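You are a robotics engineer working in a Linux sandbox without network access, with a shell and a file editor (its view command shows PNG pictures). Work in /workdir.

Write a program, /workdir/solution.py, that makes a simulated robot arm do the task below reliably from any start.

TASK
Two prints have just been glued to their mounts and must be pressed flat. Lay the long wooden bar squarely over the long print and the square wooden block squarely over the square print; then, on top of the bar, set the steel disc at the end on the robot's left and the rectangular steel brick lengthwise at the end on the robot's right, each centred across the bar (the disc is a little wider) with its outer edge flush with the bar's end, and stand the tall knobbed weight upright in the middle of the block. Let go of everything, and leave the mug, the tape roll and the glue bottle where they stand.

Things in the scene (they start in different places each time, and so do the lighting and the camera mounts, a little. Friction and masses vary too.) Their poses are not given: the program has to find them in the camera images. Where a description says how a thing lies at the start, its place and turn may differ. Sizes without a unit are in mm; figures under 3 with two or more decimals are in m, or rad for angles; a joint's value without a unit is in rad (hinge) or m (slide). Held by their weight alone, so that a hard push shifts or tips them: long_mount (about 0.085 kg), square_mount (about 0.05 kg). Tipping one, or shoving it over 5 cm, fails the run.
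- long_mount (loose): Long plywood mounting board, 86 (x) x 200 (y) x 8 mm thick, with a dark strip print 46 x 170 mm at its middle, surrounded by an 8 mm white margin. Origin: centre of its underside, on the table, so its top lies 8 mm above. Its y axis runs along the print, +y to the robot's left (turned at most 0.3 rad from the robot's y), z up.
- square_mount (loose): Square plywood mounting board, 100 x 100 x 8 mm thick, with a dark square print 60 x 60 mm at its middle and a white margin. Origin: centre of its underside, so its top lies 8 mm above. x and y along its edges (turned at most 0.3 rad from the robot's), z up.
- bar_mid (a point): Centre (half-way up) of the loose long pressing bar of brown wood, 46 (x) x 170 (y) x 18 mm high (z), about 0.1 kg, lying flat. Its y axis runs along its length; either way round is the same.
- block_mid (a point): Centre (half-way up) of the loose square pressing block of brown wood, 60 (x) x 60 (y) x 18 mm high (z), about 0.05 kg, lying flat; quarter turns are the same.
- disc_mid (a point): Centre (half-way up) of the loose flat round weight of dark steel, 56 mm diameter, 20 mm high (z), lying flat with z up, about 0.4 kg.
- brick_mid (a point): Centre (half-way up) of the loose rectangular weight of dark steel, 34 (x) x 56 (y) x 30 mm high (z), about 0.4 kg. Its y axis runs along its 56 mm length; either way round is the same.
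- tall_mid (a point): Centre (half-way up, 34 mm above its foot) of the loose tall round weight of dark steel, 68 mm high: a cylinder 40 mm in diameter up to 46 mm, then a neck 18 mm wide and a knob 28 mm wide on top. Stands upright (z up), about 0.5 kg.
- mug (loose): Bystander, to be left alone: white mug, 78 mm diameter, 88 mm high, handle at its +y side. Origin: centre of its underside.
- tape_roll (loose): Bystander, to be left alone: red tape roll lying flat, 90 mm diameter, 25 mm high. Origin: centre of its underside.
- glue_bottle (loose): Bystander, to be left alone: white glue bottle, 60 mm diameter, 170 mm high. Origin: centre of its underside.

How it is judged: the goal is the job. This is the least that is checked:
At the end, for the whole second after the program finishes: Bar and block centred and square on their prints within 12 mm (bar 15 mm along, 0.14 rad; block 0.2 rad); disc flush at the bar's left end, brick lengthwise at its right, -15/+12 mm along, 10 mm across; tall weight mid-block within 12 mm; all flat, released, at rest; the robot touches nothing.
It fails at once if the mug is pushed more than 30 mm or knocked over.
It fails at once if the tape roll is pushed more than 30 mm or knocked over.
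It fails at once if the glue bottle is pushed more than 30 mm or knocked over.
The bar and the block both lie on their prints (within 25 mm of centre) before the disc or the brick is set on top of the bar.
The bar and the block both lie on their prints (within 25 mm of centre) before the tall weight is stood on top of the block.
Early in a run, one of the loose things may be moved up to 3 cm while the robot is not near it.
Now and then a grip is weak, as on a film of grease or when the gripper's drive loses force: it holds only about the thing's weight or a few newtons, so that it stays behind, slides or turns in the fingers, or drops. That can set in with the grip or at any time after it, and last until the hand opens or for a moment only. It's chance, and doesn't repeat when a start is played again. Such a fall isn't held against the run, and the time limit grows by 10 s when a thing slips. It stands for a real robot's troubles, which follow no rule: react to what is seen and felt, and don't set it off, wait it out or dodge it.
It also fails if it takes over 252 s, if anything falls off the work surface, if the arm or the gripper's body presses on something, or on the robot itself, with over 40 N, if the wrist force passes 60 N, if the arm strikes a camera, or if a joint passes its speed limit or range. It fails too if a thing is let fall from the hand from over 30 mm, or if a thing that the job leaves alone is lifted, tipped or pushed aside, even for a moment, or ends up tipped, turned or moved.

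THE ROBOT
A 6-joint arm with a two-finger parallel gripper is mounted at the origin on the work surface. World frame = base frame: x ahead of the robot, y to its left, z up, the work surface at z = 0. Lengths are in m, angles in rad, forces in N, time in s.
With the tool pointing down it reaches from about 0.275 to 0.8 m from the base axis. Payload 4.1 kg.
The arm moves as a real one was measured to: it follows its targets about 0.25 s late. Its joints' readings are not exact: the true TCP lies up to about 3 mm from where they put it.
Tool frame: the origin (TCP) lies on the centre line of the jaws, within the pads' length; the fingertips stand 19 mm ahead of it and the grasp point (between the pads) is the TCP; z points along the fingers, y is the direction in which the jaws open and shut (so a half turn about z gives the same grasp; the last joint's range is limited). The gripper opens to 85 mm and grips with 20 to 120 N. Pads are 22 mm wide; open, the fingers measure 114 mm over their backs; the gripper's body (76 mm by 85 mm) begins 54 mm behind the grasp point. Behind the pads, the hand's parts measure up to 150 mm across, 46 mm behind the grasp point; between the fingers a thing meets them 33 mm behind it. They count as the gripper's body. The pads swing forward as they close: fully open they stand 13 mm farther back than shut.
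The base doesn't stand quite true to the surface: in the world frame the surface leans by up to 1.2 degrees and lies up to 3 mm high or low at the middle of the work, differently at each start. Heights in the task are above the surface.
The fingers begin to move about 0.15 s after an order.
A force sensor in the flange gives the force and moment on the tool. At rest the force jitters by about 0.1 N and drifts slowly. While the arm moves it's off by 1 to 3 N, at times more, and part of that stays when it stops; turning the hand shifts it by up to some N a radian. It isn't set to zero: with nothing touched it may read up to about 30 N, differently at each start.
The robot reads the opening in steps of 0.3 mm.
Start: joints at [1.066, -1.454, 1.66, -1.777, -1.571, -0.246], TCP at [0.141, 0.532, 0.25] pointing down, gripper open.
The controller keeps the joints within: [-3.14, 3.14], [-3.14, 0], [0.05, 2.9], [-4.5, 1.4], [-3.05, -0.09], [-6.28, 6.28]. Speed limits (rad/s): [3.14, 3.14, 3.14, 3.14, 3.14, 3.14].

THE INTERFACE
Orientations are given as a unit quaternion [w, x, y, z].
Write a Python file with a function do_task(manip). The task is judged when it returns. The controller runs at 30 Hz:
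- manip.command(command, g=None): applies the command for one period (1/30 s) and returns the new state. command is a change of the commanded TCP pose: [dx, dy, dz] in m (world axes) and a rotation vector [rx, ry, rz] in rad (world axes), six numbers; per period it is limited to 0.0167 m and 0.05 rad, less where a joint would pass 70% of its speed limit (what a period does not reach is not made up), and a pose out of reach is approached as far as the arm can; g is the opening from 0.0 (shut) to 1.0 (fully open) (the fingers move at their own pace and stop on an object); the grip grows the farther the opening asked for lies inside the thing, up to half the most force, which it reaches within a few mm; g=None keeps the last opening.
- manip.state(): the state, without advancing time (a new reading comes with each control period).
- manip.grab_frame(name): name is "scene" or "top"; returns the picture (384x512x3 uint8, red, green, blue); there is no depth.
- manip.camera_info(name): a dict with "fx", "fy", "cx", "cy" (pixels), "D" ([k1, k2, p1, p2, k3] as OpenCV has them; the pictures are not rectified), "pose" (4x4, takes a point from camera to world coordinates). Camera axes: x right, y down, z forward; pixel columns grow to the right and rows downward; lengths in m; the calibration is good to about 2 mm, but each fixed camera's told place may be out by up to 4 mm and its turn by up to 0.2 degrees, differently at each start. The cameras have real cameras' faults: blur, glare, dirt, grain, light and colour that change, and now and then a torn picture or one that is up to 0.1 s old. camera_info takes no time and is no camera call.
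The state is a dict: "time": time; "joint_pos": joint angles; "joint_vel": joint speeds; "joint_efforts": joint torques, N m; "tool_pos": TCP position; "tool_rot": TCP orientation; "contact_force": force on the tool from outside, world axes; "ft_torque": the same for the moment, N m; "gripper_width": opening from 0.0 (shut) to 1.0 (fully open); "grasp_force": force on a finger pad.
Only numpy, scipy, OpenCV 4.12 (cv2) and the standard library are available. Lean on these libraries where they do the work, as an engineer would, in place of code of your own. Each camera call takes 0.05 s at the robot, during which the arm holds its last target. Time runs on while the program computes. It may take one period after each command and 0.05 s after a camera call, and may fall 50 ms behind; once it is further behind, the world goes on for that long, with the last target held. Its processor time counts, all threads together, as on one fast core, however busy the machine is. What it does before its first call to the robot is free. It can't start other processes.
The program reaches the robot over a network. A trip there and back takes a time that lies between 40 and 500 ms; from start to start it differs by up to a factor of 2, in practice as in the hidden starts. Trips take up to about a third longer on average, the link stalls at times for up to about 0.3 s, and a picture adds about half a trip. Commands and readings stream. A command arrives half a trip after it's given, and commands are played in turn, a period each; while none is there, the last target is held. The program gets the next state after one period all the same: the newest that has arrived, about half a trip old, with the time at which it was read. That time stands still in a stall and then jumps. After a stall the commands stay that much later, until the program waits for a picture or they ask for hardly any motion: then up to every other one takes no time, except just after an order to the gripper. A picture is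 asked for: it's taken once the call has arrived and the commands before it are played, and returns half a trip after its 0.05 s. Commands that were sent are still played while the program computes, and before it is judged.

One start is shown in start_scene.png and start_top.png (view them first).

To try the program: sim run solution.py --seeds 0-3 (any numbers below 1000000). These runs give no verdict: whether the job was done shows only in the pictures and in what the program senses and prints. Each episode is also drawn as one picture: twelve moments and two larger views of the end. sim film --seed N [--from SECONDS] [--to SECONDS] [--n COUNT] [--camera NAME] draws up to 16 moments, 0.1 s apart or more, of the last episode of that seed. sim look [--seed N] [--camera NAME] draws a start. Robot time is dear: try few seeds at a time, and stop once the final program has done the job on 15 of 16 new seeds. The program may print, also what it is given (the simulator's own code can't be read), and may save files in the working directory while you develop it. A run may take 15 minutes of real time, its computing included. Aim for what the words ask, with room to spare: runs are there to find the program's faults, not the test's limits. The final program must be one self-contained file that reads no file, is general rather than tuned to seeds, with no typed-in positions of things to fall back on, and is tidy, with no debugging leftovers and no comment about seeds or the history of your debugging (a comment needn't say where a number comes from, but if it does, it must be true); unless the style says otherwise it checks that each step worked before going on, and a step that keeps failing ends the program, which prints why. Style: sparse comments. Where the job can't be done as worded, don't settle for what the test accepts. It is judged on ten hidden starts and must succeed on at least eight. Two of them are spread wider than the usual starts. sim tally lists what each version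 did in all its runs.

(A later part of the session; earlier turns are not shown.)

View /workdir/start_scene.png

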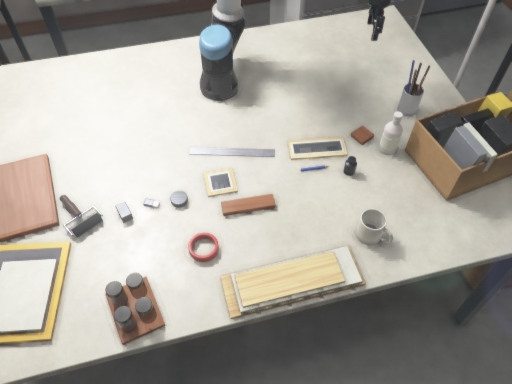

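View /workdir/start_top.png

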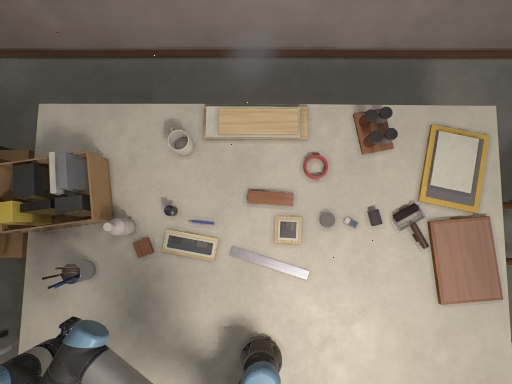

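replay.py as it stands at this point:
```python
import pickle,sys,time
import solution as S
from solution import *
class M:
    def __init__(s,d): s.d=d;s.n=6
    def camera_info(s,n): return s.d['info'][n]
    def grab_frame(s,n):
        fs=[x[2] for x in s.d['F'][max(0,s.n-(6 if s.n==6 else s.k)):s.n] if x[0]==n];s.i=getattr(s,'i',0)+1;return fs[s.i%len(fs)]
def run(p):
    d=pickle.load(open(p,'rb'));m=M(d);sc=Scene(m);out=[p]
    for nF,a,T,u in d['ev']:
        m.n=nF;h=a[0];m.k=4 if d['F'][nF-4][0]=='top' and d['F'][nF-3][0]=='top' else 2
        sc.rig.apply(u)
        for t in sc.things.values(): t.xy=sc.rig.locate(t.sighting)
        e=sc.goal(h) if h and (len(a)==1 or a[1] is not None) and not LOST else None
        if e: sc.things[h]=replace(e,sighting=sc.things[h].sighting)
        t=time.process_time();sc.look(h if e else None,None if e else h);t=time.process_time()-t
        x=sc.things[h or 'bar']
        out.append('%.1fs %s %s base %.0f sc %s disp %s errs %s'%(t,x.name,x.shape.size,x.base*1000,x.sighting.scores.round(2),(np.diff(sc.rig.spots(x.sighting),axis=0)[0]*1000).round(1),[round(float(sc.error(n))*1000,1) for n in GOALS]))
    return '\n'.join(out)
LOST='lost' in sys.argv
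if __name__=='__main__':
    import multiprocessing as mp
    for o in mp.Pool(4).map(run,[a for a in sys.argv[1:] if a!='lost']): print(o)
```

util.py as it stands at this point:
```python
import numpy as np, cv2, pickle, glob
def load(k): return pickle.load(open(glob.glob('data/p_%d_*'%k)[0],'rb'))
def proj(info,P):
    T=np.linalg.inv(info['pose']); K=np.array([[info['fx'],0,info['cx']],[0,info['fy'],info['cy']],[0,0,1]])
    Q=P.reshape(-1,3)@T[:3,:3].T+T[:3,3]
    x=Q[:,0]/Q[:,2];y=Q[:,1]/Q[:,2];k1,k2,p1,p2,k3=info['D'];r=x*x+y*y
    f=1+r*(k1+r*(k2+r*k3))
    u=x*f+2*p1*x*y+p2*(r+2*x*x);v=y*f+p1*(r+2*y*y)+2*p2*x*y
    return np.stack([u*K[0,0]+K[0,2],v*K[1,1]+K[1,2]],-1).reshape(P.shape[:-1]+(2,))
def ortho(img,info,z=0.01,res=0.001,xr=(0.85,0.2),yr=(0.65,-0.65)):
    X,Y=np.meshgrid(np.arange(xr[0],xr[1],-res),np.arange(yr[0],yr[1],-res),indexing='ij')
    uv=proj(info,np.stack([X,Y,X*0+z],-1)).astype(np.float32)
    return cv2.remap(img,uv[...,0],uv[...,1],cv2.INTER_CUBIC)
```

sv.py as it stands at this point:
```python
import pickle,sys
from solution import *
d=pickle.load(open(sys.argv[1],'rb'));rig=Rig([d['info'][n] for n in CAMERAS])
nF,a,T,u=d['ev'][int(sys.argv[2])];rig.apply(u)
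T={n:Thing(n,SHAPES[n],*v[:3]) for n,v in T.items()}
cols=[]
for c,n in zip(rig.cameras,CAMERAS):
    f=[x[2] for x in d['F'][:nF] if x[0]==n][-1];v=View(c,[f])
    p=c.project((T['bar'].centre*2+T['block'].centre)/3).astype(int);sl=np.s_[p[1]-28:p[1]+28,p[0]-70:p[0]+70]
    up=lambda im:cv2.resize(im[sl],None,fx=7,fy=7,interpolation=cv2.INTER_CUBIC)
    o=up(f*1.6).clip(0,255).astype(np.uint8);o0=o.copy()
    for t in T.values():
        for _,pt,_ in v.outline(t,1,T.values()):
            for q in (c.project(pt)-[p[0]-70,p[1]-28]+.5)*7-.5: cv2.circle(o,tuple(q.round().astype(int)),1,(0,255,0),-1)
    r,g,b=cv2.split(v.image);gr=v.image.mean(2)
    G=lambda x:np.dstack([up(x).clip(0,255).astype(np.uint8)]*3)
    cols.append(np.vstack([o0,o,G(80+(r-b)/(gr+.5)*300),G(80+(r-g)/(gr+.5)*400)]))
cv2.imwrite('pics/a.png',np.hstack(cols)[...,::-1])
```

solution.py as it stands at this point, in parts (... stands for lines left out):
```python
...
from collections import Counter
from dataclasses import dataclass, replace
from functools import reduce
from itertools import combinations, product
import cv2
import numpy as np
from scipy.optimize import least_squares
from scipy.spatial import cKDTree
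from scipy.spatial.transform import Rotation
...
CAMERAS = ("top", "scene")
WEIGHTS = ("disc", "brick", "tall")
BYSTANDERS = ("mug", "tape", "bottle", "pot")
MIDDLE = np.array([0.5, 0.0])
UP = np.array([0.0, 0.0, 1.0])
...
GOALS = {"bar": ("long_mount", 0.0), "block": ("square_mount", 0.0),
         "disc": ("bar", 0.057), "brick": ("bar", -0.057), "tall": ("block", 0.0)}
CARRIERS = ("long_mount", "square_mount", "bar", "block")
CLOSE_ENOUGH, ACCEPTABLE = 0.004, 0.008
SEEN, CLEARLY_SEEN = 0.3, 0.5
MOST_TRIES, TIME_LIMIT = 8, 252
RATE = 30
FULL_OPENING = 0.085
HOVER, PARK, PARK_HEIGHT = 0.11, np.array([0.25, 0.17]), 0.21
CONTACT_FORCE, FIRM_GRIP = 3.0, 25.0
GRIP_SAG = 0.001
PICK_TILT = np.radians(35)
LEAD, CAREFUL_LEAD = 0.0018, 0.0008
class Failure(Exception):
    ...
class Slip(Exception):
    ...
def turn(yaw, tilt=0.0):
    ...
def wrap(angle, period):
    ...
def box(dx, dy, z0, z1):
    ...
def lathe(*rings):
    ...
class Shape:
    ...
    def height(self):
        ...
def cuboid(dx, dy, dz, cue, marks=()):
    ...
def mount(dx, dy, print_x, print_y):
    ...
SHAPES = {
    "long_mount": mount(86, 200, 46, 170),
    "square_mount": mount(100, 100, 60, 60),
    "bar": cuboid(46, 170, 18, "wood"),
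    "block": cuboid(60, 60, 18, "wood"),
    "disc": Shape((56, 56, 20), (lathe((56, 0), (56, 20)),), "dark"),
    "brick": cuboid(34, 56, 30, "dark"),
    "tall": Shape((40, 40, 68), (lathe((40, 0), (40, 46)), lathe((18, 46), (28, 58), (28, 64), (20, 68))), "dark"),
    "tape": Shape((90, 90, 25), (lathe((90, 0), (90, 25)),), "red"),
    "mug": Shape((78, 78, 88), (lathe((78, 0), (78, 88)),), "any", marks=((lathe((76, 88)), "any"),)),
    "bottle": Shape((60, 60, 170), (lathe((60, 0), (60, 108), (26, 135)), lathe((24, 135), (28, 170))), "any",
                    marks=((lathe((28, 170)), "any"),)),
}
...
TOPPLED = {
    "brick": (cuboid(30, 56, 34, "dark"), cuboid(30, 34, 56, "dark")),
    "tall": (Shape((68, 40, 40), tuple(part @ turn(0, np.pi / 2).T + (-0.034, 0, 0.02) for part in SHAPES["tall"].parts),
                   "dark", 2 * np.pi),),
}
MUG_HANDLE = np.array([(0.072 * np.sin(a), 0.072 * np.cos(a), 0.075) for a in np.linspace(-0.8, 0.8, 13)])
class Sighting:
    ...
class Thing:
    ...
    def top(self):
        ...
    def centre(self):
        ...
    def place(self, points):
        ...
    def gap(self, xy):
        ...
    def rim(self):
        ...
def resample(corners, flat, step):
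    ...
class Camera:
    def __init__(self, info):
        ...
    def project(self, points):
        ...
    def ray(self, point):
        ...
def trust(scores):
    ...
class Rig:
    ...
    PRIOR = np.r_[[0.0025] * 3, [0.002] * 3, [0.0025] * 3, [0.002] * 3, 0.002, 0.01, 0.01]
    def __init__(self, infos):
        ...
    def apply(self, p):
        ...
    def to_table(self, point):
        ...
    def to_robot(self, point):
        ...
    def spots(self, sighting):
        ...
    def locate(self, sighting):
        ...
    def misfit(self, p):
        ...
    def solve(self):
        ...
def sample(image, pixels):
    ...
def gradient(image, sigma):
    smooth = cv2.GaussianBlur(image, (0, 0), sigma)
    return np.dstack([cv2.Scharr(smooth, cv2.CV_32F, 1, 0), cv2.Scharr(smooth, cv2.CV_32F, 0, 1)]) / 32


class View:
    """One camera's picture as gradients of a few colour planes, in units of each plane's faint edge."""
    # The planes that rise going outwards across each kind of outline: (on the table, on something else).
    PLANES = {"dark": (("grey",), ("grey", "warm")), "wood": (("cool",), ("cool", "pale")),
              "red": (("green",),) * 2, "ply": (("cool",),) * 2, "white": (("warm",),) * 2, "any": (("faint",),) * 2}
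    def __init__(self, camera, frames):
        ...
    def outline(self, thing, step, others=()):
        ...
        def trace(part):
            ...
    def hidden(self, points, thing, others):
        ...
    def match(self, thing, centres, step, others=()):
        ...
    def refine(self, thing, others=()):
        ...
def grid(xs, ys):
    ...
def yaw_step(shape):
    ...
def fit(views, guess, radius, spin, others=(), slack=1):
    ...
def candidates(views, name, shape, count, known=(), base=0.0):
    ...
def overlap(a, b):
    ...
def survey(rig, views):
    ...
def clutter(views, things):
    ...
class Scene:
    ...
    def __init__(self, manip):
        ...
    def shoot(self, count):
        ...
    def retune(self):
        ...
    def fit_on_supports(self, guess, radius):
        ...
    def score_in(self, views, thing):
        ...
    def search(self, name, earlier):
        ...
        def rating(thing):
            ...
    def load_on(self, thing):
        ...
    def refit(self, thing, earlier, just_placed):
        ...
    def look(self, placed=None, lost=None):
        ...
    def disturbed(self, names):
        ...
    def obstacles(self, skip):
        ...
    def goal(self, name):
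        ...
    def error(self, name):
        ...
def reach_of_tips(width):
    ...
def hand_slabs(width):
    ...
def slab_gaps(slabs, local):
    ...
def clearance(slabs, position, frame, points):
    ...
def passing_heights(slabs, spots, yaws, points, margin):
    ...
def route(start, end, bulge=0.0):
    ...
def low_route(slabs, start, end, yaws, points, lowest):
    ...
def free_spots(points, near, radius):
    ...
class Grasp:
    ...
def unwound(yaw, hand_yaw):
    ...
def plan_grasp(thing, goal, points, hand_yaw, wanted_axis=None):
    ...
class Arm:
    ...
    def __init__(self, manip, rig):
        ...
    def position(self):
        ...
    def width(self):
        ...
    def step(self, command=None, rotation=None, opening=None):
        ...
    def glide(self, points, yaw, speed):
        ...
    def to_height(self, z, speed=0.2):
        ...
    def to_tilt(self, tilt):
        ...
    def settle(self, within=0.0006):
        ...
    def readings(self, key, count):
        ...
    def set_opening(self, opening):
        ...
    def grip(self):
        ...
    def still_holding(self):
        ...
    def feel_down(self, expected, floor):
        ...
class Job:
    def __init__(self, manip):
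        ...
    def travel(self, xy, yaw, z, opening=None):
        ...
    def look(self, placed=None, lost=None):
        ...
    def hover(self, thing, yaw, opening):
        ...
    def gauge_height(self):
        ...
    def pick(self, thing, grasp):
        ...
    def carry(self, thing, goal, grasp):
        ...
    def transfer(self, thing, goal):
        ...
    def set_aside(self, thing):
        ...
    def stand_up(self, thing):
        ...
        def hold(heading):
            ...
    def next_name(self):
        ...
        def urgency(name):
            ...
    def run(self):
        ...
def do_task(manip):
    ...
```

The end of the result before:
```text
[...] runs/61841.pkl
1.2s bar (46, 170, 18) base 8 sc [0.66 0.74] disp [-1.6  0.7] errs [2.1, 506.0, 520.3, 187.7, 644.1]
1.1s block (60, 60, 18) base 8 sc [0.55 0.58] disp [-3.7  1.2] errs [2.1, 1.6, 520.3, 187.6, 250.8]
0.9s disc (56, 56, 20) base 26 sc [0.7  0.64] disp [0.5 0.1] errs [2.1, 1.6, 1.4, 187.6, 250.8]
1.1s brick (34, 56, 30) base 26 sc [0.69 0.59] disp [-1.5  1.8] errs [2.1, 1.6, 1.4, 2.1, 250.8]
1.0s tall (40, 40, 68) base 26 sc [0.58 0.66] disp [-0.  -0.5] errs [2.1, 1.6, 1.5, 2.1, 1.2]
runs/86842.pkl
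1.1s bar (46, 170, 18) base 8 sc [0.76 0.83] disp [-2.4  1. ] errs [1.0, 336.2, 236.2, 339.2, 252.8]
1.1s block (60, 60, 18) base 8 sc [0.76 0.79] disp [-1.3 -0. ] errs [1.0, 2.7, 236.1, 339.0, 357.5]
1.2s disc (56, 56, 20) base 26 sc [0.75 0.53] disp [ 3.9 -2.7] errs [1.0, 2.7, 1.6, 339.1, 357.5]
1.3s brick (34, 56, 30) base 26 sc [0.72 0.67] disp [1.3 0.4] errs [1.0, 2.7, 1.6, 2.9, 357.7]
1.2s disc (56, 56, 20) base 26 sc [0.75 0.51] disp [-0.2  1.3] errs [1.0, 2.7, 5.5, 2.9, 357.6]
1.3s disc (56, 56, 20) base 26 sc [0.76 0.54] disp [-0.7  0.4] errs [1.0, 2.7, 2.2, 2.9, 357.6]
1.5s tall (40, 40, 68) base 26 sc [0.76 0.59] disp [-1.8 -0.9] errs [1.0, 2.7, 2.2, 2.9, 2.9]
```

```bash
cd /workdir; export OMP_NUM_THREADS=1; sed -i 's/("cool", "pale"))/("pale",))/' solution.py; python3 replay.py runs/*.pkl | grep -E "s (bar|block).*base 8" | cut -c1-110
cat > gv.py <<'E'
from util import load,ortho
from solution import *
R=[]
for k,n in((111,'block'),(135,'block'),(138,'brick'),(116,'block'),(132,'brick')):
    d=load(k); rig=Rig([d['info'][c] for c in CAMERAS]);views=[View(c,d[m][:3]) for c,m in zip(rig.cameras,CAMERAS)]
    T=survey(rig,views);sc=Scene.__new__(Scene);sc.things=T;sc.clutter=clutter(views,T);t=T[n];P=sc.obstacles(n);g=plan_grasp(t,t,P,.5)
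    col=[]
    for v,m in zip(views,CAMERAS):
        a=np.arange(.14,-.14,-.0007);X=t.xy+grid(a,a);im=sample(d[m][0],v.camera.project(np.dstack([X,np.full(X.shape[:2],.01)])));im=(im*(150/im.mean())).clip(0,255).astype(np.uint8)
        px=lambda p:((t.xy+.14-p)[...,::-1]/.0007).astype(int)
        if m=='top':
            for p in P: cv2.circle(im,tuple(px(p[:2])),1,(255,0,0) if p[2]>.03 else (255,255,0),-1)
            for s in hand_slabs(g.opening)[:4]: cv2.polylines(im,[px(t.xy+np.array([[1,1],[1,-1],[-1,-1],[-1,1]])*s[:2]@turn(g.yaw)[:2,:2].T)],True,(0,255,0))
        col.append(im)
    R.append(np.vstack(col))
cv2.imwrite('pics/a.png',np.hstack(R)[...,::-1])
E
python3 gv.py
```

View /workdir/pics/a.png

```text
1.2s bar (46, 170, 18) base 8 sc [0.57 0.66] disp [-2.9  0.2] errs [1.2, 529.1, 593.4, 302.8, 890.2]
1.0s block (60, 60, 18) base 8 sc [0.65 0.6 ] disp [-3.1 -0.4] errs [1.2, 0.5, 593.1, 302.8, 367.3]
0.9s bar (46, 170, 18) base 8 sc [0.58 0.64] disp [-0.1 -0.2] errs [1.5, 278.3, 476.0, 278.5, 889.9]
0.9s block (60, 60, 18) base 8 sc [0.61 0.49] disp [-0.2 -0.4] errs [1.5, 0.9, 475.8, 278.4, 613.4]
0.9s bar (46, 170, 18) base 8 sc [0.5 0.7] disp [-1.3  1. ] errs [2.2, 610.4, 350.4, 675.1, 720.1]
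0.9s block (60, 60, 18) base 8 sc [0.55 0.61] disp [-2.9  1.2] errs [2.2, 2.4, 350.2, 674.9, 153.2]
2.9s bar (46, 170, 18) base 8 sc [0.52 0.56] disp [-1.1 -3.4] errs [13.3, 506.0, 531.5, 178.4, 644.1]
1.6s block (60, 60, 18) base 8 sc [0.43 0.53] disp [-2.5  0.4] errs [13.3, 1.2, 531.5, 178.3, 250.7]
1.0s bar (46, 170, 18) base 8 sc [0.64 0.71] disp [-1.8  0.1] errs [0.7, 336.2, 236.3, 339.1, 252.8]
1.1s block (60, 60, 18) base 8 sc [0.65 0.71] disp [-0.5  0.3] errs [0.7, 2.4, 236.2, 338.9, 357.1]
```

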